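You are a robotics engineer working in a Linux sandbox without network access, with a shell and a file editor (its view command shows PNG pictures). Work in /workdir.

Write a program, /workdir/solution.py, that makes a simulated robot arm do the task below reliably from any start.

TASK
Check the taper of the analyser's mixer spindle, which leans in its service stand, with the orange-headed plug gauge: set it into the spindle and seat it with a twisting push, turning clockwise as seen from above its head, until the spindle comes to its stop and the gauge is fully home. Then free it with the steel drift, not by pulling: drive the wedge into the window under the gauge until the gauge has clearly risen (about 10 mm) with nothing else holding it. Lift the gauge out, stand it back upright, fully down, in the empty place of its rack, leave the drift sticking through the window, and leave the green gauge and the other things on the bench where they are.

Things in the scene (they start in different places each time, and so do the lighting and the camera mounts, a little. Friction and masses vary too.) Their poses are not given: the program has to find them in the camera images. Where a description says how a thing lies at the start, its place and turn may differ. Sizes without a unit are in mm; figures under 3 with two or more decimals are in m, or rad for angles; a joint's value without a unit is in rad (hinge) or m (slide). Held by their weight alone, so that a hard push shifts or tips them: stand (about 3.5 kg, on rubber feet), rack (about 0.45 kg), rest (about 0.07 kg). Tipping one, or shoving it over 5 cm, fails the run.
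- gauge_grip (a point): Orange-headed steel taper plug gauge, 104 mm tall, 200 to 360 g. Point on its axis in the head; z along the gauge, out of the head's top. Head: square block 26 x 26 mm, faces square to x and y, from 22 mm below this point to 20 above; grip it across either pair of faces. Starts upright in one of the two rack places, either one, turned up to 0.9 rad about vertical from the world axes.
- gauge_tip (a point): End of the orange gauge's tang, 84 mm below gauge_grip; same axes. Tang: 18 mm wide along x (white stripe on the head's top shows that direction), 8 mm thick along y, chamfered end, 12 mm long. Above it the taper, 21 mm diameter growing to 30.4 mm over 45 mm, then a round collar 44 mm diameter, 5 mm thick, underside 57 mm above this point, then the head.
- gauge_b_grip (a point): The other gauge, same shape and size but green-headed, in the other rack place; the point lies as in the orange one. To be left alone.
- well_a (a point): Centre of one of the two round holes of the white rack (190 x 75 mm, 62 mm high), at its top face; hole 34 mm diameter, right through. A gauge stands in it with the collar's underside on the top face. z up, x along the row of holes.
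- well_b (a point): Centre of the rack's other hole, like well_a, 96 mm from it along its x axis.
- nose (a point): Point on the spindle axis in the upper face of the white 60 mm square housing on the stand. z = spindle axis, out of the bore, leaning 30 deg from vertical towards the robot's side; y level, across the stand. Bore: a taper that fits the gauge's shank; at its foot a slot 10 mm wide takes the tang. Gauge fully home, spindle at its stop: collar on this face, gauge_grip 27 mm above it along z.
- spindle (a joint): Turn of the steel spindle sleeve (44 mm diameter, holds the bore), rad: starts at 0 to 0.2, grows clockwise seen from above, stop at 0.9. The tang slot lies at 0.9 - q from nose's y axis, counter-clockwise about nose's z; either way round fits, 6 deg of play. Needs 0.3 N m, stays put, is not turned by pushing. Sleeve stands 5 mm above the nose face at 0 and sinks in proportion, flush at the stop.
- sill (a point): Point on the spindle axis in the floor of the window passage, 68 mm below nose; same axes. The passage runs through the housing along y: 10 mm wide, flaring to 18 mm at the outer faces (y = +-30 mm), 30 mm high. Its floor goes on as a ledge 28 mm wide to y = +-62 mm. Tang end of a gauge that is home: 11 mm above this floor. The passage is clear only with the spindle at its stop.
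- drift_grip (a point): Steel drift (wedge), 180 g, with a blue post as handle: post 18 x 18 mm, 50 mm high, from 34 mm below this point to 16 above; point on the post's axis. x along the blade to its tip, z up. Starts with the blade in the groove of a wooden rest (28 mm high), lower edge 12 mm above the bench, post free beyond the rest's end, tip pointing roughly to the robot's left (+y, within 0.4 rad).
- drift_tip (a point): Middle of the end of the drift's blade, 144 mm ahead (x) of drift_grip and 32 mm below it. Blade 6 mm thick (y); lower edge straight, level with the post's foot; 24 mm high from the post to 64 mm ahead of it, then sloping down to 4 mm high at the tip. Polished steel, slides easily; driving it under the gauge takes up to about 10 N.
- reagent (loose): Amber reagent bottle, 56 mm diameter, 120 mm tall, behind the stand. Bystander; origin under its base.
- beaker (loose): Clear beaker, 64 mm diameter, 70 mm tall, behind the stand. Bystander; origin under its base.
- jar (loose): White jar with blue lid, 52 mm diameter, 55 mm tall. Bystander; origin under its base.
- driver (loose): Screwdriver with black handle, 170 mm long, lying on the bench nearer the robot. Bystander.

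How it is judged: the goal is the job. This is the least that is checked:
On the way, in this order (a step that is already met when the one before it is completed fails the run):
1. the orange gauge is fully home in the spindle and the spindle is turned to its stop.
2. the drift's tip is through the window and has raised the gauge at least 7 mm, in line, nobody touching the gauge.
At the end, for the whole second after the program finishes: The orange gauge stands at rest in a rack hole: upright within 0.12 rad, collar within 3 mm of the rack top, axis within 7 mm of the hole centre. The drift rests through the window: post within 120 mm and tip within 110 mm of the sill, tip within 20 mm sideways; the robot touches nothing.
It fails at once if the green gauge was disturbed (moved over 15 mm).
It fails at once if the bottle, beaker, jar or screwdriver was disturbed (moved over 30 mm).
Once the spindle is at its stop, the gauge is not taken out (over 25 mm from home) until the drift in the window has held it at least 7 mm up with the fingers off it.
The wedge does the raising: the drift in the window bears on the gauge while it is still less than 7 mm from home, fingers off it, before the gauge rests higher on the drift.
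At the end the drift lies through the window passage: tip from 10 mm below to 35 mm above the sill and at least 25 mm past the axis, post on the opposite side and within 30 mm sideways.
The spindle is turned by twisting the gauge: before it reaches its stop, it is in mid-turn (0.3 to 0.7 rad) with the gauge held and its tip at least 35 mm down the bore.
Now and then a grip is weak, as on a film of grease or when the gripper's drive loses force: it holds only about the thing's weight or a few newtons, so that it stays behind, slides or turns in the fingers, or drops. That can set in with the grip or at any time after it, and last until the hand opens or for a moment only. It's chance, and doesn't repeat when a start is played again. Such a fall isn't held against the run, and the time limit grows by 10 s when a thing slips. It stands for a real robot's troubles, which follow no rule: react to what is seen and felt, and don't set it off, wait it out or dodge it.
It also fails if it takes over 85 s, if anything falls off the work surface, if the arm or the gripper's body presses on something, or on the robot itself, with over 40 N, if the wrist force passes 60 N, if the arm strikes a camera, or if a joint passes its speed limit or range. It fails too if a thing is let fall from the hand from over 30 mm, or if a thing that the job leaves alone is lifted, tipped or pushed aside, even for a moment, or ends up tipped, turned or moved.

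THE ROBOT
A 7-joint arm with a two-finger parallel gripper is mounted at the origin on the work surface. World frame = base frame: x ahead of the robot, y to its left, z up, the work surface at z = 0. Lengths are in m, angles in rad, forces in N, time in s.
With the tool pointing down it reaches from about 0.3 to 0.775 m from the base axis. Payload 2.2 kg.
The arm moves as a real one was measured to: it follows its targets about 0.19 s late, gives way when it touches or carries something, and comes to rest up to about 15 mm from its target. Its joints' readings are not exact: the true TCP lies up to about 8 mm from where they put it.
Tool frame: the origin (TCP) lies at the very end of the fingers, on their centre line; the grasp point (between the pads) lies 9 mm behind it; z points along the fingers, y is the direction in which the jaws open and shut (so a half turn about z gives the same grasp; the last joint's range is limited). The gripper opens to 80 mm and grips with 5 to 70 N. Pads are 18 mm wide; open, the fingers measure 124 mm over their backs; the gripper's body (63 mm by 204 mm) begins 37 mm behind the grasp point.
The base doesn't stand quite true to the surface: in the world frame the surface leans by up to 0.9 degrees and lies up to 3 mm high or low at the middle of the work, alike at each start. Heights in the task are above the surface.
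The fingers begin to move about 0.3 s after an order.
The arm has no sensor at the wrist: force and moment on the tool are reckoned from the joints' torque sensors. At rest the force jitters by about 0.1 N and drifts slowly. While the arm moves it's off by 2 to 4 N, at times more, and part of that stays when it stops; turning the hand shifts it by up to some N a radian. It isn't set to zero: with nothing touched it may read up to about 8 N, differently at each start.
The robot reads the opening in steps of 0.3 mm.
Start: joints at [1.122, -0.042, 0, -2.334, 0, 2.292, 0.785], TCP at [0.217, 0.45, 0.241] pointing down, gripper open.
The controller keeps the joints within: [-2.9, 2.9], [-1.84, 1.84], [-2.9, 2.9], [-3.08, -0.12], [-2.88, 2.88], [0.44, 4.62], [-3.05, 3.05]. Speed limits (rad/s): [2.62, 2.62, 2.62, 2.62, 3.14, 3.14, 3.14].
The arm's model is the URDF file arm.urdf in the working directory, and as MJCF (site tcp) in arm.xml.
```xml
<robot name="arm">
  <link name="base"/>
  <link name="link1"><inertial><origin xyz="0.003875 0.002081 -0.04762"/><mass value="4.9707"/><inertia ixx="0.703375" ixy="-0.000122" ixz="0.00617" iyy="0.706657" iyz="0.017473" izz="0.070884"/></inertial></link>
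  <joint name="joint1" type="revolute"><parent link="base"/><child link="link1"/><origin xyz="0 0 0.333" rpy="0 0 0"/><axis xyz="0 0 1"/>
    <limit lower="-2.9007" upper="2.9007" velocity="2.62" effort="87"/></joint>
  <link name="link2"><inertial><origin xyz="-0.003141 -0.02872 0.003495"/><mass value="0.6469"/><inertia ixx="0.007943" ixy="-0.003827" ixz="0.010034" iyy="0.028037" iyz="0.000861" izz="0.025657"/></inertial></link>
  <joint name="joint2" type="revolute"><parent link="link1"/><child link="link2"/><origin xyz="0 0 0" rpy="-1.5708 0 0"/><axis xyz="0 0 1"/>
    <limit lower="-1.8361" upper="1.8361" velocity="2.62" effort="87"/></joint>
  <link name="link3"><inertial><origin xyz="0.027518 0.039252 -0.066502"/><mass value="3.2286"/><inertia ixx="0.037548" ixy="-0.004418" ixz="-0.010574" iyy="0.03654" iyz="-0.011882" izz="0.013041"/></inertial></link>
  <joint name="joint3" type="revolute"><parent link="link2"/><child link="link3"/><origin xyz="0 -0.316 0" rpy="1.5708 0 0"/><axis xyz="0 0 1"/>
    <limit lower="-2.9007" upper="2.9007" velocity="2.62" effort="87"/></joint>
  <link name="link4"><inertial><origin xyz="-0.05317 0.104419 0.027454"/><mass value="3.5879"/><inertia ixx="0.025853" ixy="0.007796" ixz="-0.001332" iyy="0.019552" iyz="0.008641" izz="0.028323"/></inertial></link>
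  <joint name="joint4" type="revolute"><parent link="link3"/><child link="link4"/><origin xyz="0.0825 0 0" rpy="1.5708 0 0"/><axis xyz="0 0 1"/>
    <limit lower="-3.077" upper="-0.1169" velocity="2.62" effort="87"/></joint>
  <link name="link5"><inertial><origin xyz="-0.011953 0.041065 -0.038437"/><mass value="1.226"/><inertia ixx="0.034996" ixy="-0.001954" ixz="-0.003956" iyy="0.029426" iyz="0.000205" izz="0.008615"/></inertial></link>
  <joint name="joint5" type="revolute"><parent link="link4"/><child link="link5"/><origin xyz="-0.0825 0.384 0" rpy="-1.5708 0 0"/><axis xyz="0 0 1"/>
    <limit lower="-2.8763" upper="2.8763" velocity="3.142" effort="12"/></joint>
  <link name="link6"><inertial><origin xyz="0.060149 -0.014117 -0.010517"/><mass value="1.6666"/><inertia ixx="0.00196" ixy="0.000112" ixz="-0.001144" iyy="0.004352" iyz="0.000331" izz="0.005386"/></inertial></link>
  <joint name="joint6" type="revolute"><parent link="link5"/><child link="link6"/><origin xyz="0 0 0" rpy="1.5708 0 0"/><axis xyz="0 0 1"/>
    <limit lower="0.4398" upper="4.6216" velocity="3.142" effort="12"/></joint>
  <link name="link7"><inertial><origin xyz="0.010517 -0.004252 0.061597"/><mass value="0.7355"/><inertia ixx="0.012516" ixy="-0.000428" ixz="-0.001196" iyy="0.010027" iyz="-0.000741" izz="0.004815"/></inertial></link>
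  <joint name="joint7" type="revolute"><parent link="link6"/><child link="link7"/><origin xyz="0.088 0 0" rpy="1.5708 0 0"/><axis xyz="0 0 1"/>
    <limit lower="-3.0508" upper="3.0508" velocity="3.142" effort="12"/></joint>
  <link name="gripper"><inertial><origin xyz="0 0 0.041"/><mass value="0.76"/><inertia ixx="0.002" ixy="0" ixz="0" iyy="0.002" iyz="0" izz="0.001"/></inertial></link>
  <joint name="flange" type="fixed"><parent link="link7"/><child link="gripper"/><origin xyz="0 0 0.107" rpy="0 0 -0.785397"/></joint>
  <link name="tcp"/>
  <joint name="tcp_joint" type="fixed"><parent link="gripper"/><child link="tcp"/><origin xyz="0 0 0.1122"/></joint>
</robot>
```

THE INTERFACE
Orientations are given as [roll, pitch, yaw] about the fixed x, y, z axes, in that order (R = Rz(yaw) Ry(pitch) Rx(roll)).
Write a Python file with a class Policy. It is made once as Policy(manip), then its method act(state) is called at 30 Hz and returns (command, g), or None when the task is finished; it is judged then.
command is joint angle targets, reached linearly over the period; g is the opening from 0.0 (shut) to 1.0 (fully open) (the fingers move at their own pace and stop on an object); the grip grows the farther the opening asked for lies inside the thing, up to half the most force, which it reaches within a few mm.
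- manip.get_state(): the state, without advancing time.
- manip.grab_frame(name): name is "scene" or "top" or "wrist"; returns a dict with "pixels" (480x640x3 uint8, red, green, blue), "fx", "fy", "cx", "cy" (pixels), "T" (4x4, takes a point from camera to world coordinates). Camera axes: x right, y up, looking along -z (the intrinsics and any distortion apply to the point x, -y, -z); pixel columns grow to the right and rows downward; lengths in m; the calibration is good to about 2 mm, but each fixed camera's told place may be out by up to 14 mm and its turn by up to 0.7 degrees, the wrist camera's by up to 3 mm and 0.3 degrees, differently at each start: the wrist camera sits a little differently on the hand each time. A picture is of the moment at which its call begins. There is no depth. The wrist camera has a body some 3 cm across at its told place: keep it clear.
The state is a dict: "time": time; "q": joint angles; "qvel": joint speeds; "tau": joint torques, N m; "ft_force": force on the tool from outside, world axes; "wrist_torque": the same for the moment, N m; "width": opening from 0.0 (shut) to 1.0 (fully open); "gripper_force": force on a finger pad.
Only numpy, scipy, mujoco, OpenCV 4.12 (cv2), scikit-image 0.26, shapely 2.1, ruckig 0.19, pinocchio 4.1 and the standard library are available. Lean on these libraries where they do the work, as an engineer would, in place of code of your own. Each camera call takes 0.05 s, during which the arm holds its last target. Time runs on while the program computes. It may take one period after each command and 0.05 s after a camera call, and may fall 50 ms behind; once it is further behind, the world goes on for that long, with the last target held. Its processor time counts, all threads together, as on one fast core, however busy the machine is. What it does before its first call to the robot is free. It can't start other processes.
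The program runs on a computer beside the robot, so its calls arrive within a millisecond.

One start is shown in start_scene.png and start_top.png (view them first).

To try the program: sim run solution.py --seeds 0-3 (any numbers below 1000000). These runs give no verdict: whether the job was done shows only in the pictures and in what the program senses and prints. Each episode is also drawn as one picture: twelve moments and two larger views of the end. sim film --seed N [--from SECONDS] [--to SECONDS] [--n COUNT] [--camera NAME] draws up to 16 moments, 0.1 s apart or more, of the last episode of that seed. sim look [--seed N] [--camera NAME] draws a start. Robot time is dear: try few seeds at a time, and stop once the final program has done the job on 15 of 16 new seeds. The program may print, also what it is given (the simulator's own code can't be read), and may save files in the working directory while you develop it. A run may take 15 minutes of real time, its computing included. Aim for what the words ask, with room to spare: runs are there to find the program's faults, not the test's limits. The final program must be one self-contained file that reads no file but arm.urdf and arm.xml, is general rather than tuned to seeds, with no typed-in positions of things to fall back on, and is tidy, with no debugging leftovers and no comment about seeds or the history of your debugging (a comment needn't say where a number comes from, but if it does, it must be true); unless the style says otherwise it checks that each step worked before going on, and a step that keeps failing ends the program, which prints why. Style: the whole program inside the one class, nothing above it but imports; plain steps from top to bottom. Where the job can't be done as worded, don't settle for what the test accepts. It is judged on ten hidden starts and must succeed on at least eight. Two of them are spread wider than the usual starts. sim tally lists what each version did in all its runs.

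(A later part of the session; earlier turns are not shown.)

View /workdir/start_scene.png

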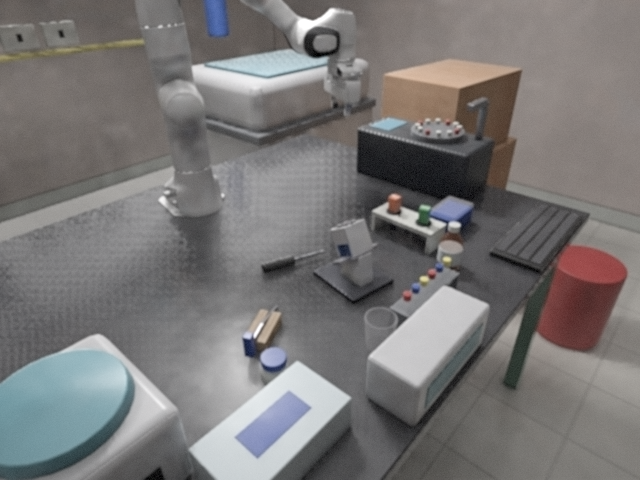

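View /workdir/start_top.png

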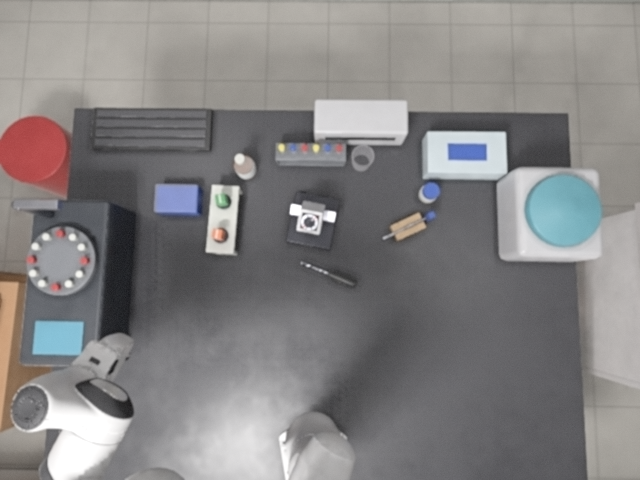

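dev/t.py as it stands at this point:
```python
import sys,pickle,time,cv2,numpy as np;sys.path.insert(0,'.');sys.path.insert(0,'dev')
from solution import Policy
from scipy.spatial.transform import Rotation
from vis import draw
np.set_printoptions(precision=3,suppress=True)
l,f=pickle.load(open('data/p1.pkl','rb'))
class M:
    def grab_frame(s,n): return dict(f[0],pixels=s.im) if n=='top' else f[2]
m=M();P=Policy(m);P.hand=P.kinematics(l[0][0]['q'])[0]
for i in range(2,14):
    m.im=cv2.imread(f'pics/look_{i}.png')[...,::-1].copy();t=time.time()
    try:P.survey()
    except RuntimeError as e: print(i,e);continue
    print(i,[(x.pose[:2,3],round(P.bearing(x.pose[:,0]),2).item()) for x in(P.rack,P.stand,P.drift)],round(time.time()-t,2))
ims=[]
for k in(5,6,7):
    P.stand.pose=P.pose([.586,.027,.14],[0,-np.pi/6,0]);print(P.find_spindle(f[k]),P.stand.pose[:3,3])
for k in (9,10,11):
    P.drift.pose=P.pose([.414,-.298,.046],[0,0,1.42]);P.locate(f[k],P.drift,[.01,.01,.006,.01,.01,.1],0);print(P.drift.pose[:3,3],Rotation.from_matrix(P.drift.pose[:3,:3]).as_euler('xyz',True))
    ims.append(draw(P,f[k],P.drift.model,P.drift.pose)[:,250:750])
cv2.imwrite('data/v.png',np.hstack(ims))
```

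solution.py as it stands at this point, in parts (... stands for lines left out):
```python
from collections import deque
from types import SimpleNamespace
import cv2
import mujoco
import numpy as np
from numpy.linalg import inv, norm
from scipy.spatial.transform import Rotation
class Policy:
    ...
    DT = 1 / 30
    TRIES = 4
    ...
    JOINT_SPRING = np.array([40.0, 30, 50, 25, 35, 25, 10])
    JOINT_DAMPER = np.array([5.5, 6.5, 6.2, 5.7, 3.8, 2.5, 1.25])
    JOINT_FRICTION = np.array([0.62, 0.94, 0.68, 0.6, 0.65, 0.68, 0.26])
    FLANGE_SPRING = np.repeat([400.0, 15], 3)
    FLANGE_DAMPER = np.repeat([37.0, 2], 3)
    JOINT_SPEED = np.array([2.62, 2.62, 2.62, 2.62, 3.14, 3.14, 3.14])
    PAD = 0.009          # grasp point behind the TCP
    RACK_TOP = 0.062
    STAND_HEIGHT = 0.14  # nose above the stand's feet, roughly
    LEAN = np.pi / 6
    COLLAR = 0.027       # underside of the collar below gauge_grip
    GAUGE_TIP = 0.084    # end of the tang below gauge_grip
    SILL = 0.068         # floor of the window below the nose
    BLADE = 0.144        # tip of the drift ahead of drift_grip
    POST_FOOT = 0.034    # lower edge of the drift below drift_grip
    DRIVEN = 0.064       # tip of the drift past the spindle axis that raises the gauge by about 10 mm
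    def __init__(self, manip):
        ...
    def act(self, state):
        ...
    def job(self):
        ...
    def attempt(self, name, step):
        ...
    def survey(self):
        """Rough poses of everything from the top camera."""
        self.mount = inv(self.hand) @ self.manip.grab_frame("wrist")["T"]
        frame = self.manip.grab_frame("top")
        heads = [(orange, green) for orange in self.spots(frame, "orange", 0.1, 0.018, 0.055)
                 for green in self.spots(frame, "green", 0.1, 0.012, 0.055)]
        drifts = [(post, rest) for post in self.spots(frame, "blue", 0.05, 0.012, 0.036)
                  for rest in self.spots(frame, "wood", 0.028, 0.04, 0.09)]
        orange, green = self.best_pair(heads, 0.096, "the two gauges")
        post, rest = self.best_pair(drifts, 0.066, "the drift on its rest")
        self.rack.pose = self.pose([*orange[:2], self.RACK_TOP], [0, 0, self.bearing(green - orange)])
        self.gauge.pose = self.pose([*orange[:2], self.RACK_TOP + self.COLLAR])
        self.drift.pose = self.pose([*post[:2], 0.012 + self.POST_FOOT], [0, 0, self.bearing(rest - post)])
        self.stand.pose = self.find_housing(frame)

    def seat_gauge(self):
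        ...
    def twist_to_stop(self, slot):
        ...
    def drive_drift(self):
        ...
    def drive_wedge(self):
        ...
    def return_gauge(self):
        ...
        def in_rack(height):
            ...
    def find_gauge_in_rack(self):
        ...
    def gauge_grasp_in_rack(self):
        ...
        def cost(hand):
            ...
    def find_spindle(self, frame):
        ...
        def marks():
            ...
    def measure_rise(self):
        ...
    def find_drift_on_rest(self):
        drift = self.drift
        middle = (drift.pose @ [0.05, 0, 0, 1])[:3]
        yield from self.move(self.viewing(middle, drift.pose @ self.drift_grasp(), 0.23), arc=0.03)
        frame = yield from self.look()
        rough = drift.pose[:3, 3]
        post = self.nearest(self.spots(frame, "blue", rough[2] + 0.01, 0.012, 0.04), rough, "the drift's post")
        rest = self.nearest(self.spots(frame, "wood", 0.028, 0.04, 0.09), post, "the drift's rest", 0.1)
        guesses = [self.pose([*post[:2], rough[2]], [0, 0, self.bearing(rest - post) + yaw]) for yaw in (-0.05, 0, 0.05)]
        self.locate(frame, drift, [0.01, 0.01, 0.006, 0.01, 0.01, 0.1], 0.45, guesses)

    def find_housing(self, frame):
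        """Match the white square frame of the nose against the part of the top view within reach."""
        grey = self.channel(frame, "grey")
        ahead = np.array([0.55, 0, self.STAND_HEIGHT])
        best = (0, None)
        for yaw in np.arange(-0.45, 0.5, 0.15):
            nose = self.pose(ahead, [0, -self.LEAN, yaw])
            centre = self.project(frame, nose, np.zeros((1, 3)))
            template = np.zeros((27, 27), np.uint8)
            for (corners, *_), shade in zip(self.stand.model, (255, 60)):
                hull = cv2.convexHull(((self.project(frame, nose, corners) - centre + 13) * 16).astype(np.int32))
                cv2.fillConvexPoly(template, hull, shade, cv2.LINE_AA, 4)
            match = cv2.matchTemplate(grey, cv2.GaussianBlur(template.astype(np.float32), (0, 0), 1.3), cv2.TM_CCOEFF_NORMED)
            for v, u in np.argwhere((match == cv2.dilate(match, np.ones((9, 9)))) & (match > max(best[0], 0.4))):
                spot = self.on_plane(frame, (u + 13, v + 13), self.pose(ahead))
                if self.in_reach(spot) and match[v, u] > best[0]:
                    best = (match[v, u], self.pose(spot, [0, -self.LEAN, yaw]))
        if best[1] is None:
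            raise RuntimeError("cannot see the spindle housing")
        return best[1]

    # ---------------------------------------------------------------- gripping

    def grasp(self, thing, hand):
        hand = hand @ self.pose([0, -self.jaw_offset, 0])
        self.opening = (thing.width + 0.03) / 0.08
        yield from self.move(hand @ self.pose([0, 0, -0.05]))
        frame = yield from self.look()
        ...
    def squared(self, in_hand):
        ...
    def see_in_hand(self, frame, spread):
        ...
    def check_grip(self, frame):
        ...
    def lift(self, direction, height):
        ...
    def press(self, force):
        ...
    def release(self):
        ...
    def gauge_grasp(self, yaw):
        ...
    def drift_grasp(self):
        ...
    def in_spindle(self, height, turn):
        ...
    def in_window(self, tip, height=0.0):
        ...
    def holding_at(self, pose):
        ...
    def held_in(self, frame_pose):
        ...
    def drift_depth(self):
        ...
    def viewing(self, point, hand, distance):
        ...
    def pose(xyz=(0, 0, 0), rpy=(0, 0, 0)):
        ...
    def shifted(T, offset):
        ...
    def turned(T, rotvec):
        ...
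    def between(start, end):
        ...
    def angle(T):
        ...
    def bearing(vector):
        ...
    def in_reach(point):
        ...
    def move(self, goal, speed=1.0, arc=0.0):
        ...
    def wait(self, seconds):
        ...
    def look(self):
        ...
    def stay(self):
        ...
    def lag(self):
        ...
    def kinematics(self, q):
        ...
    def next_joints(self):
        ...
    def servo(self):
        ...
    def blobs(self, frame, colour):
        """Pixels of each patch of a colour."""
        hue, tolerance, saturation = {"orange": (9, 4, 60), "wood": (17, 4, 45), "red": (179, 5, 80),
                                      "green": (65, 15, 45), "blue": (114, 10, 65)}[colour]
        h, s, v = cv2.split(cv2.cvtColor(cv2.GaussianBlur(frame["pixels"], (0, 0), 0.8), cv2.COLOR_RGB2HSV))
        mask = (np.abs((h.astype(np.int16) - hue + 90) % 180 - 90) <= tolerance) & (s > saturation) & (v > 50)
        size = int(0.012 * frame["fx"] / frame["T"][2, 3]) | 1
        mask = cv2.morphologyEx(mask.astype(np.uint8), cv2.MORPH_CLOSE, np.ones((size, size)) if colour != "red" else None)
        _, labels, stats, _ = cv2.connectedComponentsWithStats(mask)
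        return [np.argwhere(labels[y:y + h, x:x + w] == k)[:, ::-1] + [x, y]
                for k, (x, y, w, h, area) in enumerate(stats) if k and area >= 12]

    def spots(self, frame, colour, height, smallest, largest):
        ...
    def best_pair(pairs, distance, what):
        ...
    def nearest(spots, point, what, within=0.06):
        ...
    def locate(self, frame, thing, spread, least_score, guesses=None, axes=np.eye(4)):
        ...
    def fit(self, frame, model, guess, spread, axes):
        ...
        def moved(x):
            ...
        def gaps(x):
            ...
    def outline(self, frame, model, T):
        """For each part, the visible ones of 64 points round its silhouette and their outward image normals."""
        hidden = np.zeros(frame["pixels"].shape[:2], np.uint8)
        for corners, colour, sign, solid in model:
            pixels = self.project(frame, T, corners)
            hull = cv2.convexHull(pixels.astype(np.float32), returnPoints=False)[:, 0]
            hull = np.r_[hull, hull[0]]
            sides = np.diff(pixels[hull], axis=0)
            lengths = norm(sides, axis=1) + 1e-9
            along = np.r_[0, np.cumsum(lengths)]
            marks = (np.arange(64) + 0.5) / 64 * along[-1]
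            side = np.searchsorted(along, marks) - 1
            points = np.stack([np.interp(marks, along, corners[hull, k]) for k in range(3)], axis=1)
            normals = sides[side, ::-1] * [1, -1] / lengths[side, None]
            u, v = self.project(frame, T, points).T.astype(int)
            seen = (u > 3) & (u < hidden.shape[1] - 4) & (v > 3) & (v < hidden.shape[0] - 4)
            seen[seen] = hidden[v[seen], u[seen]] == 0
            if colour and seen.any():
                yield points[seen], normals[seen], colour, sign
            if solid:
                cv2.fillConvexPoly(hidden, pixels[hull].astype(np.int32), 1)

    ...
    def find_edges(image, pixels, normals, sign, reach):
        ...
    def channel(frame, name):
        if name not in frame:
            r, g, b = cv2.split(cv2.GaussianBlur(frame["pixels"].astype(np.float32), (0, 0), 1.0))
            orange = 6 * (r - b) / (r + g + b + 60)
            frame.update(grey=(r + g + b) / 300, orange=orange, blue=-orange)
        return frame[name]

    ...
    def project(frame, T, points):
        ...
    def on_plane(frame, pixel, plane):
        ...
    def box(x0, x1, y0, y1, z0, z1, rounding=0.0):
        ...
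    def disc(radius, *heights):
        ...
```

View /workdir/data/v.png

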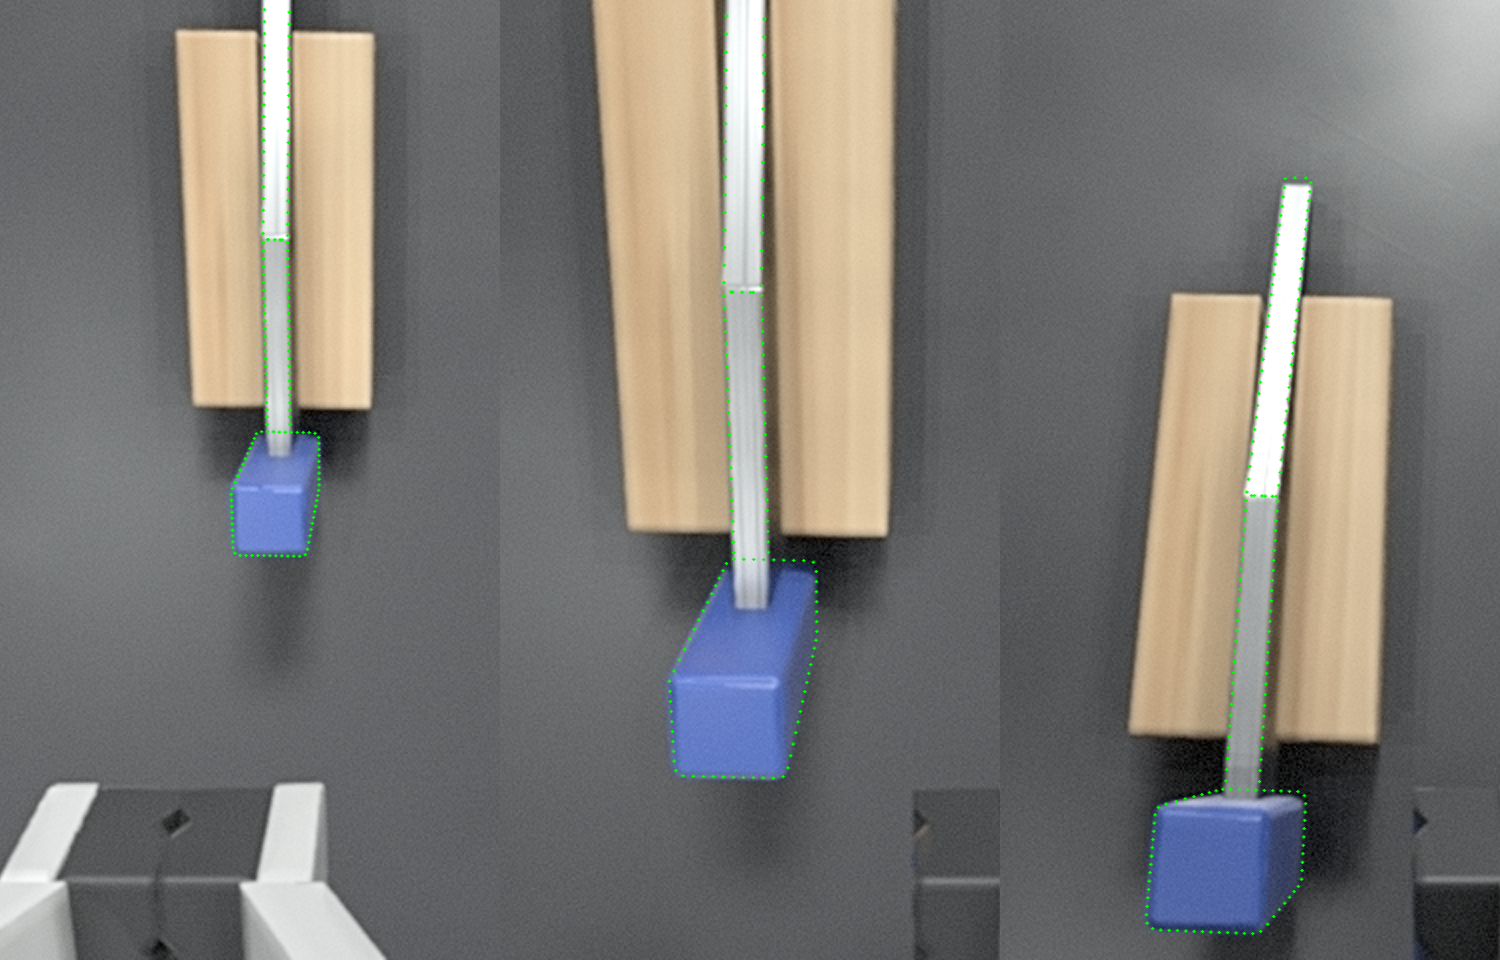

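```bash
cd /workdir; python3 - <<'E'
s=open('solution.py').read()
s=s.replace('''            match = cv2.matchTemplate(grey, cv2.GaussianBlur(template.astype(np.float32), (0, 0), 1.3), cv2.TM_CCOEFF_NORMED)
            for v, u in np.argwhere((match == cv2.dilate(match, np.ones((9, 9)))) & (match > max(best[0], 0.4))):
''','''            template = cv2.GaussianBlur(template.astype(np.float32), (0, 0), 1.3)
            likeness = cv2.matchTemplate(grey, template, cv2.TM_CCOEFF_NORMED)
            match = np.where(likeness > 0.45, likeness ** 2 * cv2.matchTemplate(grey, template, cv2.TM_CCOEFF), 0)
            for v, u in np.argwhere((match == cv2.dilate(match, np.ones((9, 9)))) & (match > best[0])):
''')
s=s.replace("orange = 6 * (r - b) / (r + g + b + 60)","orange = 9 * (r - b) / (r + g + b + 300)")
s=s.replace("along = np.r_[0, np.cumsum(lengths)]","along = np.r_[0, np.cumsum(np.minimum(lengths, 70))]")
open('solution.py','w').write(s)
t=s.replace("if self.in_reach(spot) and match[v, u] > best[0]:","if self.in_reach(spot): self.c.append((float(match[v,u]),float(likeness[v,u]),int(u),int(v)))\n                if self.in_reach(spot) and match[v, u] > best[0]:").replace("(match > best[0]))","(match > 0))").replace("best = (0, None)","best = (0, None);self.c=[]")
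open('dev/s2.py','w').write(t)
E
sed -i 's/from solution/from s2/; s/^    print(i,\[.*/    c=sorted(P.c)[::-1];print(i,np.round(c[0],2),np.round([x for x in c if abs(x[2]-c[0][2])+abs(x[3]-c[0][3])>15][:1],2))/' dev/t.py; python3 dev/t.py
```

```text
2 [7357.33    0.75  269.    217.  ] [[1418.89    0.49  218.    239.  ]]
3 [3841.94    0.62  284.    220.  ] [[2075.87    0.54   75.    348.  ]]
4 [2852.68    0.57  282.    210.  ] [[2477.65    0.51  212.    234.  ]]
5 [4264.04    0.65  286.    208.  ] [[2166.39    0.52  221.    238.  ]]
6 [6161.66    0.77  271.    206.  ] [[3063.25    0.51  165.    246.  ]]
7 [1190.54    0.47  268.    210.  ] [[814.16   0.47 346.   157.  ]]
8 [2404.61    0.52  191.    306.  ] [[2274.69    0.54  277.    211.  ]]
9 [4458.17    0.69  265.    218.  ] [[1605.24    0.48   81.    342.  ]]
10 [5064.06    0.72  286.    209.  ] [[1690.91    0.46  192.    260.  ]]
11 [2808.82    0.55  286.    198.  ] [[1848.6     0.52  216.    250.  ]]
12 [6502.23    0.76  281.    208.  ] [[1249.12    0.47   90.    353.  ]]
13 [3123.52    0.61  267.    220.  ] [[1860.95    0.47  171.    249.  ]]
0.7797316826559038 [0.574 0.023 0.142]
0.7763014910709902 [0.574 0.024 0.141]
0.7848841201790906 [0.576 0.021 0.143]
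[ 0.415 -0.297  0.049] [-0.25  -0.011 80.984]
[ 0.416 -0.296  0.05 ] [-0.462  0.34  81.243]
[ 0.413 -0.295  0.047] [-0.619  0.485 81.062]
```

```bash
cd /workdir; for s in $(seq 13 24); do sim look --seed $s --camera top >/dev/null; done; python3 -c "
import cv2,numpy as np
ids=list(range(2,14))+list(range(22,34))
ims=[cv2.resize(cv2.imread(f'pics/look_{i}.png')[190:270,255:335],None,fx=4,fy=4,interpolation=cv2.INTER_CUBIC) for i in ids]
cv2.imwrite('data/v.png',np.vstack([np.hstack(ims[i:i+6]) for i in range(0,24,6)]))"
```

View /workdir/data/v.png

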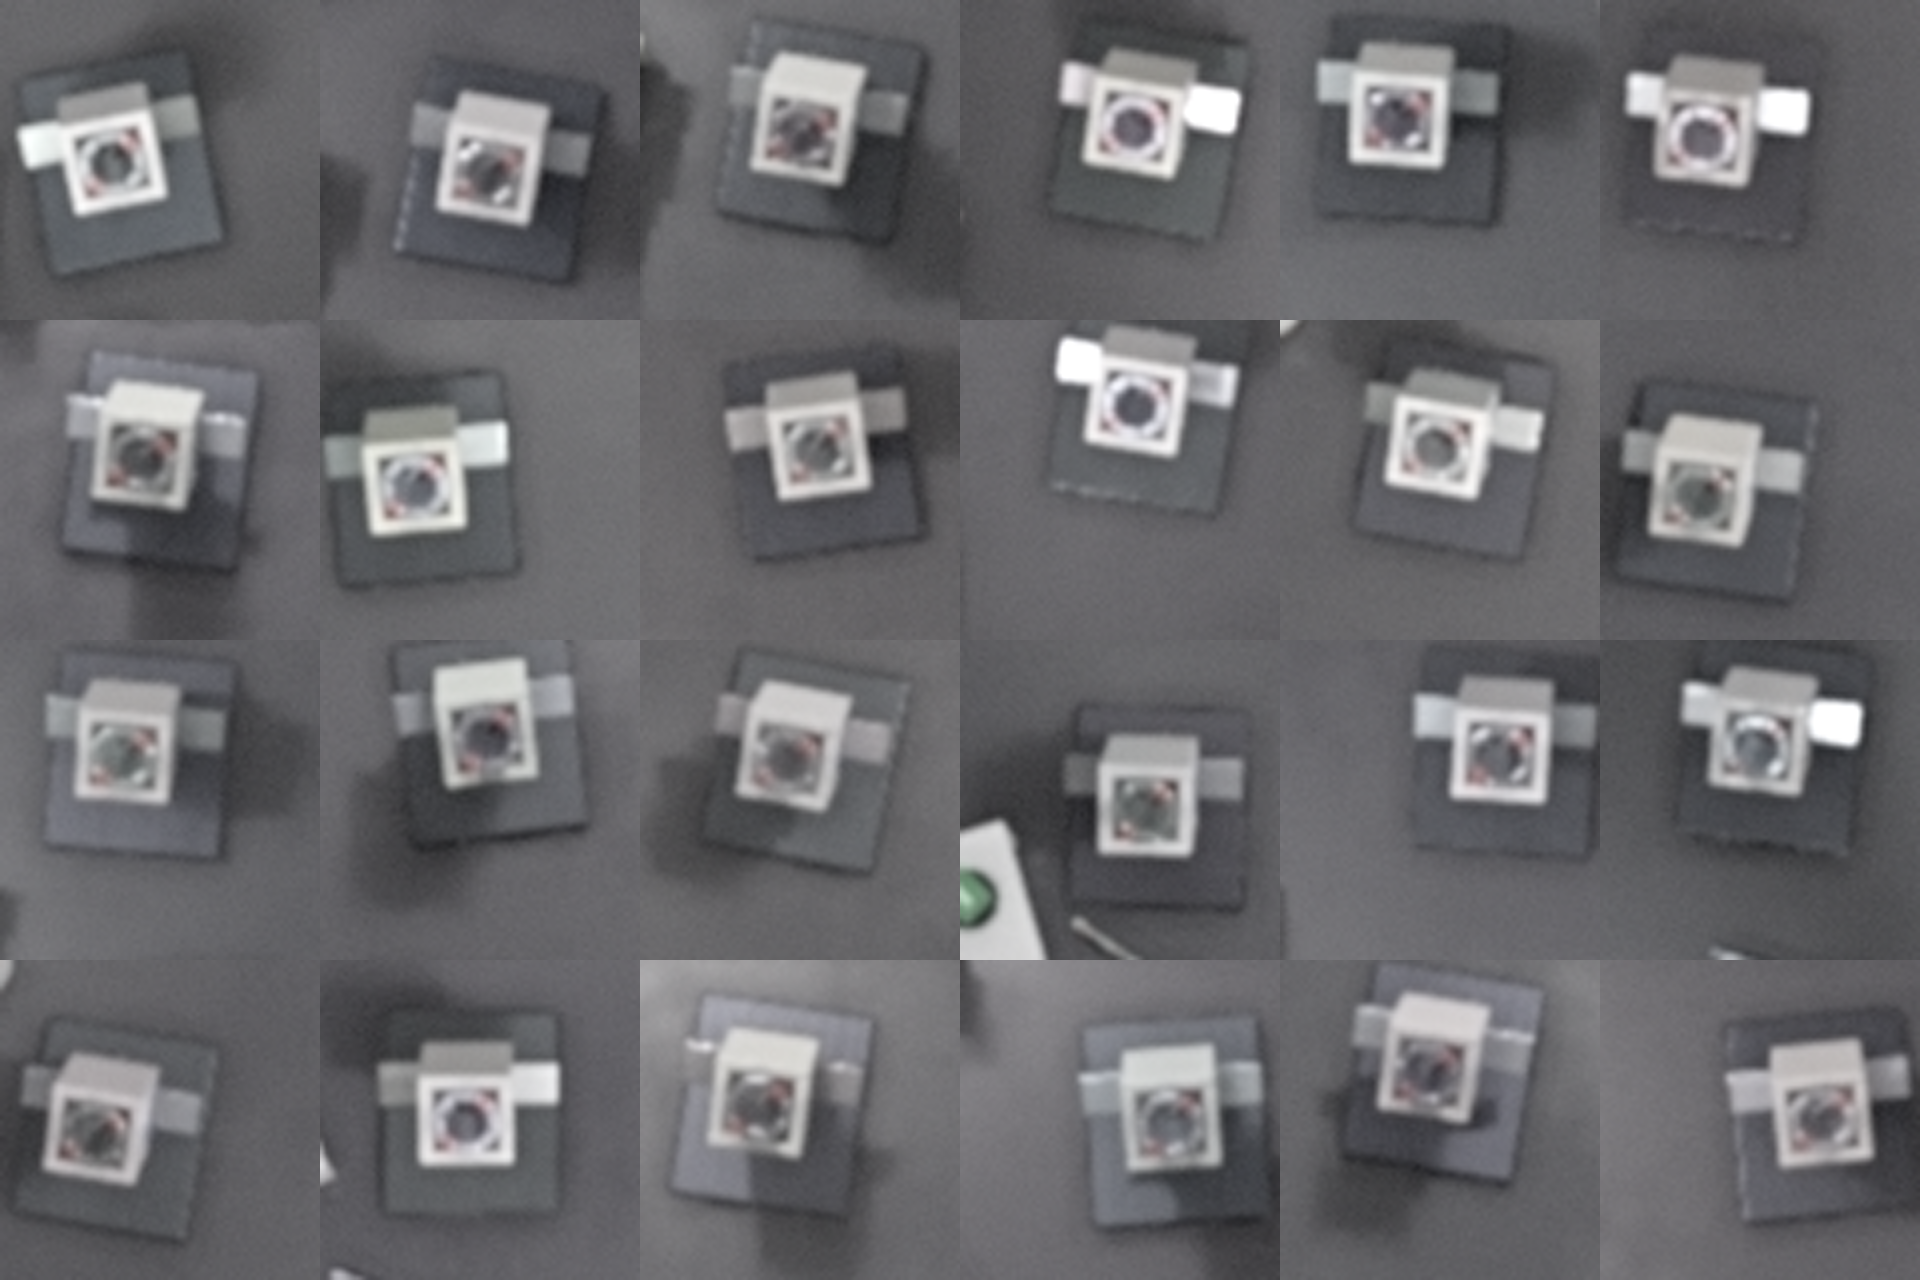

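```bash
cd /workdir; python3 - <<'E'
s=open('solution.py').read()
a=s.index("    def find_housing");b=s.index("    # ---------------------------------------------------------------- gripping")
s=s[:a]+'''    def find_housing(self, frame):
        """Match a drawing of the white housing, its ledge and its dark bore against the top view."""
        _, opening, body, ledge = (part[0] for part in self.stand.model)
        half, best = 22, (0.65, None)
        for yaw in np.arange(-0.45, 0.5, 0.15):
            nose = self.pose([0.55, 0, self.STAND_HEIGHT], [0, -self.LEAN, yaw])
            corner = self.project(frame, nose, np.zeros((1, 3))) - half
            drawing = np.full((2 * half + 1,) * 2, 70, np.uint8)
            for part, shade in ((ledge, 140), (body, 210), (opening, 140), (self.disc(15, 0), 90)):
                hull = cv2.convexHull((16 * (self.project(frame, nose, part) - corner)).astype(np.int32))
                cv2.fillConvexPoly(drawing, hull, shade, cv2.LINE_8, 4)
            drawing = cv2.GaussianBlur(drawing.astype(np.float32), (0, 0), 1.3)
            match = cv2.matchTemplate(self.channel(frame, "grey"), drawing, cv2.TM_CCOEFF_NORMED)
            for v, u in np.argwhere((match == cv2.dilate(match, np.ones((9, 9)))) & (match > best[0])):
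                spot = self.on_plane(frame, (u + half, v + half), self.pose(nose[:3, 3]))
                if self.in_reach(spot) and match[v, u] > best[0]:
                    best = (match[v, u], self.pose(spot, [0, -self.LEAN, yaw]))
        if best[1] is None:
            raise RuntimeError("cannot see the spindle housing")
        return best[1]

'''+s[b:]
open('solution.py','w').write(s)
t=s.replace("if self.in_reach(spot) and match[v, u] > best[0]:","if self.in_reach(spot): self.c.append((float(match[v,u]),yaw,int(u),int(v)))\n                if self.in_reach(spot) and match[v, u] > best[0]:").replace("(match > best[0]))","(match > 0.3))").replace("half, best =","self.c=[];half, best =")
open('dev/s2.py','w').write(t)
E
sed -i 's/in range(2,14)/in [*range(2,14),*range(22,34)]/' dev/t.py; python3 dev/t.py
```

```text
2 [  0.81   0.15 261.   210.  ] [[  0.7   -0.45 479.   229.  ]]
3 [  0.92  -0.15 275.   212.  ] [[  0.73  -0.45 473.   232.  ]]
4 [  0.93  -0.15 273.   201.  ] [[  0.7   -0.45  29.   316.  ]]
5 [  0.76  -0.15 276.   201.  ] [[  0.7    0.45 392.   250.  ]]
6 [  0.88  -0.   262.   199.  ] [[  0.72  -0.45 477.   226.  ]]
7 [  0.75  -0.15 259.   203.  ] [[  0.7    0.45 152.   192.  ]]
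8 [  0.9   -0.15 268.   202.  ] [[  0.71   0.3  182.   296.  ]]
9 [  0.78   0.15 257.   210.  ] [[  0.69  -0.    60.   347.  ]]
10 [  0.9    0.15 277.   201.  ] [[  0.73  -0.45 477.   227.  ]]
11 [  0.79  -0.15 276.   190.  ] [[  0.7   0.3 207.  241. ]]
12 [  0.81  -0.15 272.   201.  ] [[  0.7    0.45 163.   195.  ]]
13 [  0.96  -0.15 258.   212.  ] [[  0.7   -0.45  11.   329.  ]]
22 cannot see the two gauges
23 [  0.92   0.15 275.   192.  ] [[  0.72   0.15 192.   216.  ]]
24 [  0.95  -0.15 270.   198.  ] [[  0.7   -0.15 172.   292.  ]]
25 [  0.92  -0.   280.   211.  ] [[  0.71  -0.45  30.   338.  ]]
26 [  0.87  -0.   287.   197.  ] [[  0.7   -0.45 487.   232.  ]]
27 [  0.81  -0.15 272.   195.  ] [[  0.7    0.45 162.   181.  ]]
28 cannot see the drift on its rest
29 [  0.81  -0.   269.   209.  ] [[  0.69   0.45 150.   187.  ]]
30 [  0.78  -0.15 262.   204.  ] [[  0.7   -0.45 473.   229.  ]]
31 [  0.87   0.15 285.   208.  ] [[  0.71   0.3  209.   260.  ]]
32 [  0.89  -0.15 270.   195.  ] [[  0.71  -0.3  186.   221.  ]]
33 [  0.92   0.15 288.   208.  ] [[  0.72  -0.45 486.   235.  ]]
0.7797316826559038 [0.574 0.023 0.142]
0.7763014910709902 [0.574 0.024 0.141]
0.7848841201790906 [0.576 0.021 0.143]
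[ 0.415 -0.297  0.049] [-0.25  -0.011 80.984]
[ 0.416 -0.296  0.05 ] [-0.462  0.34  81.243]
[ 0.413 -0.295  0.047] [-0.619  0.485 81.062]
```

```bash
cd /workdir; cat > dev/t2.py <<'E'
import sys,pickle,time,cv2,numpy as np;sys.path.insert(0,'.');sys.path.insert(0,'dev')
from solution import Policy
np.set_printoptions(precision=3,suppress=True)
l,f=pickle.load(open('data/p1.pkl','rb'));P=Policy(None);ims=[]
for i in(22,28):
    fr=dict(f[0],pixels=cv2.imread(f'pics/look_{i}.png')[...,::-1].copy());ims.append(cv2.resize(fr['pixels'][130:330,150:470,::-1],None,fx=3,fy=3,interpolation=cv2.INTER_CUBIC))
    for c in('orange','green','blue','wood'):print(i,c,[(b.mean(0).astype(int).tolist(),len(b)) for b in P.blobs(fr,c) if 140<b[0,0]<480 and 170<b[0,1]<340])
cv2.imwrite('data/v.png',np.hstack(ims))
E
python3 dev/t2.py
```

View /workdir/data/v.png

```text
22 orange [([212, 294], 48)]
22 green [([227, 263], 18)]
22 blue [([432, 191], 276), ([175, 208], 1106), ([445, 258], 95)]
22 wood [([420, 254], 613)]
28 orange [([413, 301], 131), ([163, 310], 162)]
28 green [([166, 274], 83)]
28 blue [([413, 192], 245), ([169, 213], 1302)]
28 wood [([418, 297], 525)]
```

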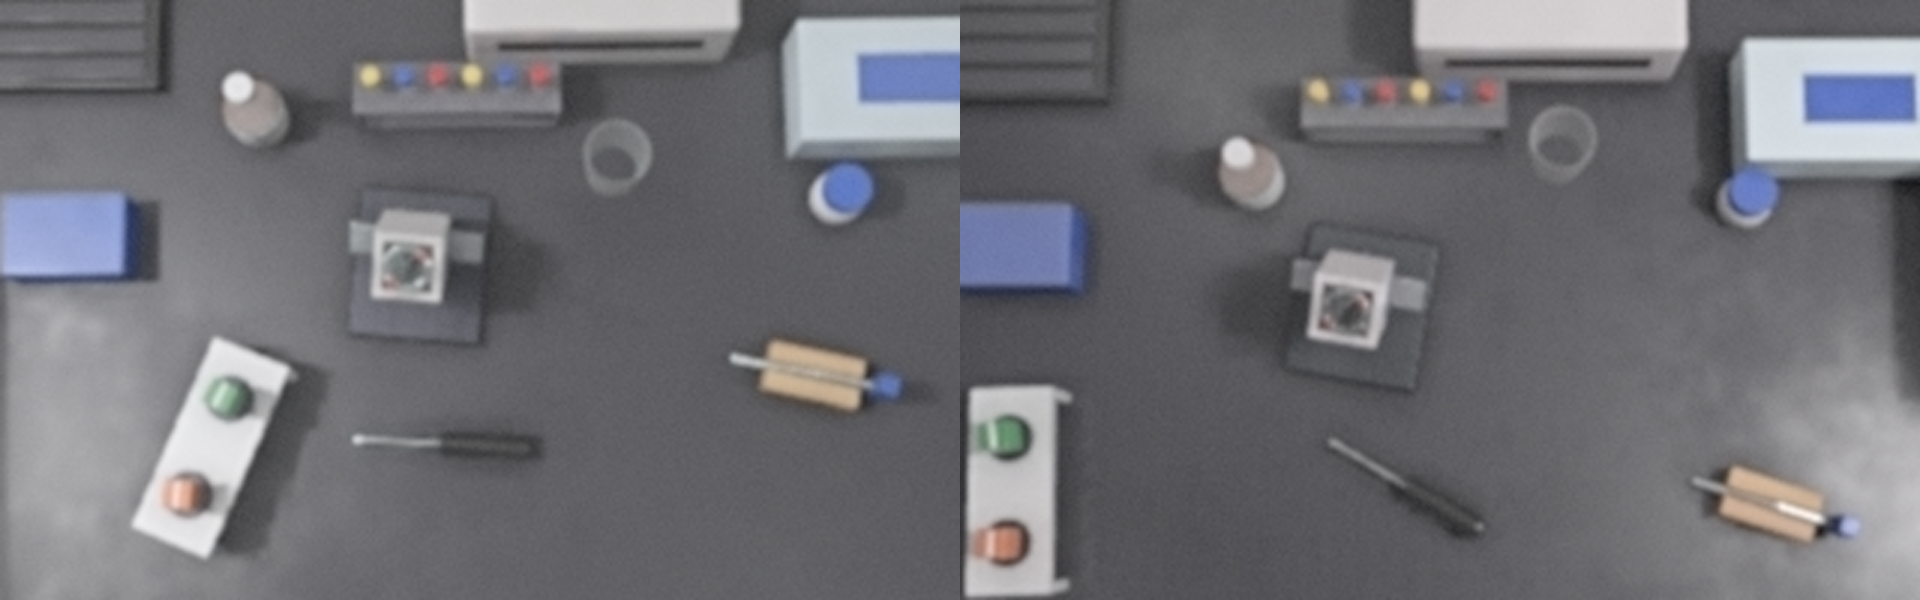

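```bash
cd /workdir; for s in $(seq 25 64); do sim look --seed $s --camera top >/dev/null; done; python3 - <<'E'
s=open('solution.py').read()
a=s.index("        heads = [(orange");b=s.index("        self.stand.pose = self.find_housing(frame)")
s=s[:a]+'''        heads = [(orange, green) for orange in self.spots(frame, "orange", 0.1, 0.018, 0.05)
                 for green in self.spots(frame, "green", 0.1, 0.012, 0.05)]
        orange, green = self.best_pair(heads, 0.096, "the two gauges")
        self.rack.pose = self.pose([*orange[:2], self.RACK_TOP], [0, 0, self.bearing(green - orange)])
        self.gauge.pose = self.pose([*orange[:2], self.RACK_TOP + self.COLLAR])
        self.drift.pose = self.find_rest(frame) @ self.pose([-0.066, 0, 0.012 + self.POST_FOOT])
'''+s[b:]
a=s.index("        rough = drift.pose[:3, 3]\n");b=s.index("    def find_housing")
s=s[:a]+'''        rough = self.find_rest(frame) @ self.pose([-0.066, 0, drift.pose[2, 3]])
        guesses = [rough @ self.pose([ahead, 0, 0]) for ahead in (-0.008, 0, 0.008)]
        self.locate(frame, drift, [0.01, 0.01, 0.006, 0.01, 0.01, 0.1], 0.45, guesses)

    def find_rest(self, frame):
        """The middle of the wooden rest on the bench, with x along its groove towards the robot's left."""
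        found = []
        for blob in self.blobs(frame, "wood"):
            rim = [self.on_plane(frame, pixel, self.pose([0, 0, 0.024]))[:2] for pixel in cv2.convexHull(blob)[:, 0]]
            centre, (a, b), degrees = cv2.minAreaRect(np.float32(rim) * 1000)
            rest = self.pose([*np.divide(centre, 1000), 0], [0, 0, np.radians(degrees + 90 * (b > a)) % np.pi])
            if self.in_reach(rest[:3, 3]):
                found.append((np.hypot(max(a, b) - 95, min(a, b) - 48), rest))
        misfit, rest = min(found, key=lambda item: item[0], default=(np.inf, None))
        if misfit > 30:
            raise RuntimeError("cannot see the drift's rest")
        return rest

'''+s[b:]
s=s.replace('''{"orange": (9, 4, 60), "wood": (17, 4, 45), "red": (179, 5, 80),
                                      "green": (65, 15, 45), "blue": (114, 10, 65)}''','''{"orange": (9, 5, 42), "wood": (16, 6, 35), "red": (179, 6, 70),
                                      "green": (65, 18, 30), "blue": (114, 10, 50)}''')
s=s.replace('''            match = cv2.matchTemplate(self.channel(frame, "grey"), drawing, cv2.TM_CCOEFF_NORMED)
''','''            grey, face = self.channel(frame, "grey"), (slice(half - 9, 9 - half),) * 2
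            match = (0.6 * cv2.matchTemplate(grey, drawing, cv2.TM_CCOEFF_NORMED)
                     + 0.4 * cv2.matchTemplate(grey[face], drawing[face], cv2.TM_CCOEFF_NORMED))
''').replace("22, (0.65, None)","22, (0.55, None)")
open('solution.py','w').write(s)
t=s.replace("if self.in_reach(spot) and match[v, u] > best[0]:","if self.in_reach(spot): self.c.append((float(match[v,u]),yaw,int(u),int(v)))\n                if self.in_reach(spot) and match[v, u] > best[0]:").replace("(match > best[0]))","(match > 0.45))").replace("half, best =","self.c=[];half, best =").replace("found.append((np.hypot","self.r.append((round(max(a,b)),round(min(a,b))));found.append((np.hypot").replace('''robot's left."""''','''robot's left."""\n        self.r=[]''')
open('dev/s2.py','w').write(t)
E
sed -i 's/range(22,34)/range(22,74)/; s/\[:1\],2))/[:1],2),P.r,P.rack.pose[:2,3],P.drift.pose[:2,3],round(P.bearing(P.drift.pose[:,0]),2),round(time.time()-t,2))/' dev/t.py; echo 'print(P.find_rest(f[11])@P.pose([-.066,0,0]),P.r)' >> dev/t.py; python3 dev/t.py
```

```text
2 [  0.83   0.3  261.   209.  ] [[  0.6    0.15 207.   268.  ]] [(105, 61), (46, 40)] [0.446 0.216] [ 0.577 -0.293] 2.16 0.14
3 [  0.92  -0.15 275.   211.  ] [[  0.64   0.3  198.   247.  ]] [(105, 62)] [0.583 0.209] [ 0.427 -0.285] 1.42 0.13
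4 [  0.93  -0.15 273.   201.  ] [[  0.7    0.45 206.   223.  ]] [(48, 37), (108, 65)] [0.565 0.226] [ 0.557 -0.301] 1.72 0.13
5 [  0.76  -0.15 276.   200.  ] [[  0.6  -0.3  72.  344. ]] [(108, 62)] [0.451 0.227] [ 0.566 -0.365] 2.07 0.13
6 [  0.89  -0.   262.   198.  ] [[  0.63   0.3  143.   274.  ]] [(105, 63)] [0.504 0.362] [ 0.635 -0.306] 1.52 0.13
7 [  0.71  -0.15 258.   202.  ] [[  0.61  -0.3  141.   190.  ]] [(19, 16), (102, 60)] [0.53  0.331] [ 0.426 -0.216] 1.58 0.13
8 [  0.91  -0.15 268.   202.  ] [[  0.67   0.3  182.   296.  ]] [(106, 65)] [0.37  0.279] [ 0.422 -0.372] 1.08 0.12
9 [  0.8    0.15 256.   210.  ] [[  0.64  -0.3   58.   346.  ]] [(50, 43), (109, 63)] [0.59  0.223] [ 0.547 -0.295] 2.04 0.13
10 [  0.9    0.15 277.   201.  ] [[  0.62   0.45 185.   251.  ]] [(106, 69)] [0.567 0.313] [ 0.6   -0.386] 1.2 0.13
11 [  0.79  -0.15 276.   189.  ] [[  0.63  -0.3  343.   152.  ]] [(105, 63)] [0.522 0.219] [ 0.474 -0.413] 1.39 0.13
12 [  0.82  -0.15 272.   200.  ] [[  0.65   0.15 156.   287.  ]] [(38, 30), (107, 65), (51, 39)] [0.384 0.351] [ 0.505 -0.292] 1.59 0.13
13 [  0.95  -0.15 258.   212.  ] [[  0.61  -0.45 250.   303.  ]] [(104, 60), (40, 28)] [0.404 0.372] [ 0.433 -0.413] 1.27 0.13
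22 [  0.87  -0.15 263.   197.  ] [[  0.65   0.45 448.   349.  ]] [(107, 62)] [0.42  0.255] [ 0.536 -0.402] 1.38 0.14
23 [  0.91   0.15 274.   192.  ] [[  0.69   0.15 192.   214.  ]] [(107, 62)] [0.589 0.261] [ 0.49 -0.4 ] 1.59 0.13
24 [  0.94  -0.15 270.   198.  ] [[  0.64  -0.15 173.   288.  ]] [(102, 57)] [0.383 0.305] [ 0.653 -0.278] 1.92 0.13
25 [  0.92  -0.   279.   210.  ] [[  0.64   0.45 358.   165.  ]] [(109, 61)] [0.443 0.111] [ 0.562 -0.35 ] 2.2 0.13
26 [  0.89  -0.   288.   197.  ] [[  0.65   0.45 210.   285.  ]] [(105, 63)] [0.385 0.21 ] [ 0.559 -0.342] 1.41 0.13
27 [  0.77  -0.15 272.   195.  ] [[  0.62   0.15  38.   258.  ]] [(100, 62), (48, 36)] [0.526 0.349] [ 0.598 -0.259] 1.64 0.13
28 [  0.92  -0.15 256.   212.  ] [[  0.63   0.15 145.   289.  ]] [(105, 58)] [0.376 0.379] [ 0.401 -0.394] 1.27 0.13
29 [  0.83  -0.   269.   208.  ] [[  0.65  -0.3   64.   348.  ]] [(27, 23), (101, 59)] [0.685 0.234] [ 0.417 -0.44 ] 1.14 0.13
30 [  0.81  -0.15 262.   204.  ] [[  0.68   0.45 185.   231.  ]] [(108, 64)] [0.637 0.257] [ 0.537 -0.391] 1.51 0.13
31 [  0.86   0.15 285.   208.  ] [[  0.72   0.3  209.   259.  ]] [(107, 64), (14, 9)] [0.468 0.212] [ 0.572 -0.248] 2.07 0.13
32 [  0.89  -0.15 270.   196.  ] [[  0.68  -0.15 187.   219.  ]] [(105, 64)] [0.574 0.273] [ 0.536 -0.365] 1.09 0.13
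33 [  0.9    0.15 288.   207.  ] [[  0.63   0.3  166.   293.  ]] [(108, 63)] [0.368 0.325] [ 0.514 -0.362] 1.73 0.14
34 [  0.93  -0.   285.   207.  ] [[  0.66   0.3  195.   289.  ]] [(103, 58)] [0.468 0.271] [ 0.483 -0.248] 1.59 0.13
35 [  0.72  -0.   284.   205.  ] [[  0.65  -0.45 345.   165.  ]] [(104, 60)] [0.451 0.281] [ 0.454 -0.422] 1.53 0.13
36 [  0.91  -0.15 283.   194.  ] [[  0.66  -0.15 218.   268.  ]] [(106, 66)] [0.445 0.182] [ 0.611 -0.447] 1.53 0.14
37 [  0.93  -0.15 267.   204.  ] [[  0.69   0.3  220.   238.  ]] [(105, 62)] [0.525 0.182] [ 0.569 -0.268] 1.47 0.13
38 [  0.89  -0.   278.   217.  ] [[  0.68   0.45 207.   268.  ]] [(109, 65)] [0.441 0.219] [ 0.658 -0.256] 2.55 0.12
39 [  0.92  -0.   273.   217.  ] [[  0.66  -0.15 480.   334.  ]] [(108, 64)] [0.456 0.262] [ 0.411 -0.325] 1.12 0.13
40 [  0.75  -0.   280.   202.  ] [[  0.66  -0.45 135.   190.  ]] [(106, 62)] [0.551 0.206] [ 0.403 -0.326] 1.44 0.13
41 [  0.88  -0.   275.   190.  ] [[  0.64   0.45 157.   278.  ]] [(108, 62)] [0.494 0.393] [ 0.512 -0.245] 2.09 0.12
42 [  0.79  -0.15 274.   200.  ] [[  0.6   -0.45 147.   219.  ]] [(108, 67)] [0.402 0.211] [ 0.54  -0.359] 1.28 0.13
43 [  0.94  -0.   264.   217.  ] [[  0.62   0.15 224.   284.  ]] [(104, 63)] [0.49  0.194] [ 0.491 -0.243] 1.32 0.12
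44 [  0.76   0.15 276.   213.  ] [[  0.62   0.3  231.   238.  ]] [(105, 60)] [0.614 0.186] [ 0.428 -0.342] 1.39 0.12
45 [  0.88  -0.   269.   211.  ] [[  0.66   0.3  183.   258.  ]] [(104, 60)] [0.472 0.281] [ 0.619 -0.243] 1.91 0.13
46 [  0.91   0.15 275.   206.  ] [[  0.62   0.3  155.   289.  ]] [(111, 63), (26, 17)] [0.467 0.328] [ 0.577 -0.462] 1.65 0.12
47 [  0.94  -0.   286.   199.  ] [[  0.63   0.15 224.   276.  ]] [(107, 63), (43, 40)] [0.426 0.167] [ 0.473 -0.303] 1.73 0.13
48 [  0.93  -0.15 268.   206.  ] [[  0.66  -0.3  205.   286.  ]] [(102, 56)] [0.478 0.198] [ 0.639 -0.352] 1.91 0.08
49 [  0.9   -0.15 272.   206.  ] [[  0.64   0.3  213.   243.  ]] [(105, 67)] [0.596 0.195] [ 0.523 -0.355] 1.01 0.09
50 [  0.89  -0.15 269.   192.  ] [[  0.66   0.3  162.   278.  ]] [(107, 62)] [0.41  0.335] [ 0.524 -0.318] 1.59 0.08
51 [  0.92  -0.   270.   194.  ] [[  0.64   0.3  155.   277.  ]] [(109, 62)] [0.513 0.377] [ 0.412 -0.418] 1.7 0.08
52 [  0.88   0.15 285.   201.  ] [[  0.66  -0.3  330.   164.  ]] [(106, 67), (43, 41)] [0.533 0.154] [ 0.541 -0.288] 1.32 0.09
53 [  0.92   0.3  280.   217.  ] [[  0.69   0.3  198.   249.  ]] [(108, 64)] [0.585 0.235] [ 0.564 -0.382] 1.49 0.09
54 [  0.85   0.15 277.   203.  ] [[  0.65  -0.3  336.   163.  ]] [(105, 66)] [0.555 0.233] [ 0.536 -0.254] 1.25 0.09
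55 [  0.61  -0.   260.   200.  ] [[  0.6   -0.45  25.   326.  ]] [(105, 67)] [0.56  0.229] [ 0.609 -0.339] 1.39 0.08
56 [  0.9   -0.15 266.   196.  ] [[  0.67   0.45 170.   283.  ]] [(111, 67)] [0.402 0.317] [ 0.632 -0.302] 1.79 0.09
57 [  0.91   0.15 275.   204.  ] [[  0.69   0.45 184.   244.  ]] [(105, 62)] [0.598 0.285] [ 0.432 -0.365] 1.16 0.08
58 [  0.9    0.15 274.   210.  ] [[  0.72   0.45 217.   217.  ]] [(110, 64)] [0.583 0.196] [ 0.601 -0.38 ] 2.02 0.08
59 [  0.84   0.15 262.   199.  ] [[  0.63  -0.45  58.   351.  ]] [(107, 63)] [0.424 0.362] [ 0.557 -0.339] 1.59 0.09
60 [  0.86  -0.15 278.   200.  ] [[  0.67   0.45  67.   350.  ]] [(106, 61)] [0.378 0.202] [ 0.581 -0.407] 1.69 0.09
61 [  0.92  -0.15 266.   208.  ] [[  0.61  -0.45 407.   362.  ]] [(104, 58), (20, 20)] [0.432 0.332] [ 0.462 -0.384] 1.59 0.08
62 [  0.92   0.15 265.   200.  ] [[  0.59   0.15 217.   266.  ]] [(108, 61)] [0.443 0.188] [ 0.501 -0.375] 1.42 0.08
63 [  0.72  -0.   273.   208.  ] [[  0.6   -0.15  71.   348.  ]] [(103, 62)] [0.453 0.229] [ 0.57  -0.282] 1.67 0.08
64 [  0.76  -0.15 263.   193.  ] [[  0.63   0.45 164.   244.  ]] [(104, 58)] [0.499 0.336] [ 0.494 -0.267] 1.9 0.08
65 [  0.8    0.15 271.   205.  ] [[  0.65  -0.3  330.   160.  ]] [(104, 68)] [0.517 0.251] [ 0.547 -0.346] 1.2 0.09
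66 [  0.82  -0.   279.   202.  ] [[  0.64  -0.    75.   349.  ]] [(105, 62)] [0.48  0.195] [ 0.55 -0.29] 1.71 0.08
67 [  0.72  -0.15 269.   216.  ] [[  0.65  -0.15 184.   264.  ]] [(108, 61)] [0.536 0.25 ] [ 0.447 -0.41 ] 1.63 0.08
68 [  0.89  -0.   258.   203.  ] [[  0.66   0.45 217.   279.  ]] [(108, 64), (36, 27)] [0.418 0.19 ] [ 0.445 -0.353] 1.31 0.09
69 [  0.89   0.15 284.   205.  ] [[  0.69   0.45 355.   156.  ]] [(103, 59)] [0.524 0.261] [ 0.521 -0.326] 1.15 0.08
70 [  0.88   0.15 263.   211.  ] [[  0.69   0.3  150.   294.  ]] [(108, 64)] [0.374 0.365] [ 0.599 -0.392] 2.17 0.08
71 [  0.72  -0.15 263.   203.  ] [[  0.63  -0.    27.   274.  ]] [(102, 59)] [0.489 0.287] [ 0.532 -0.34 ] 2.1 0.08
72 [  0.84  -0.   253.   203.  ] [[  0.7   0.3 199.  270. ]] [(41, 37), (108, 63)] [0.531 0.225] [ 0.351 -0.336] 1.06 0.08
73 [  0.8  -0.  272.  198. ] [[  0.62   0.3  191.   268.  ]] [(110, 67)] [0.435 0.258] [ 0.616 -0.32 ] 1.73 0.08
0.7798577202731884 [0.574 0.023 0.142]
0.7771208869454806 [0.574 0.024 0.141]
0.7835573493555437 [0.576 0.021 0.143]
[ 0.415 -0.297  0.049] [-0.25  -0.011 80.984]
[ 0.416 -0.296  0.05 ] [-0.462  0.34  81.243]
[ 0.413 -0.295  0.047] [-0.619  0.485 81.062]
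[[ 0.158 -0.987  0.     0.413]
 [ 0.987  0.158  0.    -0.297]
 [ 0.     0.     1.     0.   ]
 [ 0.     0.     0.     1.   ]] [(96, 50)]
```

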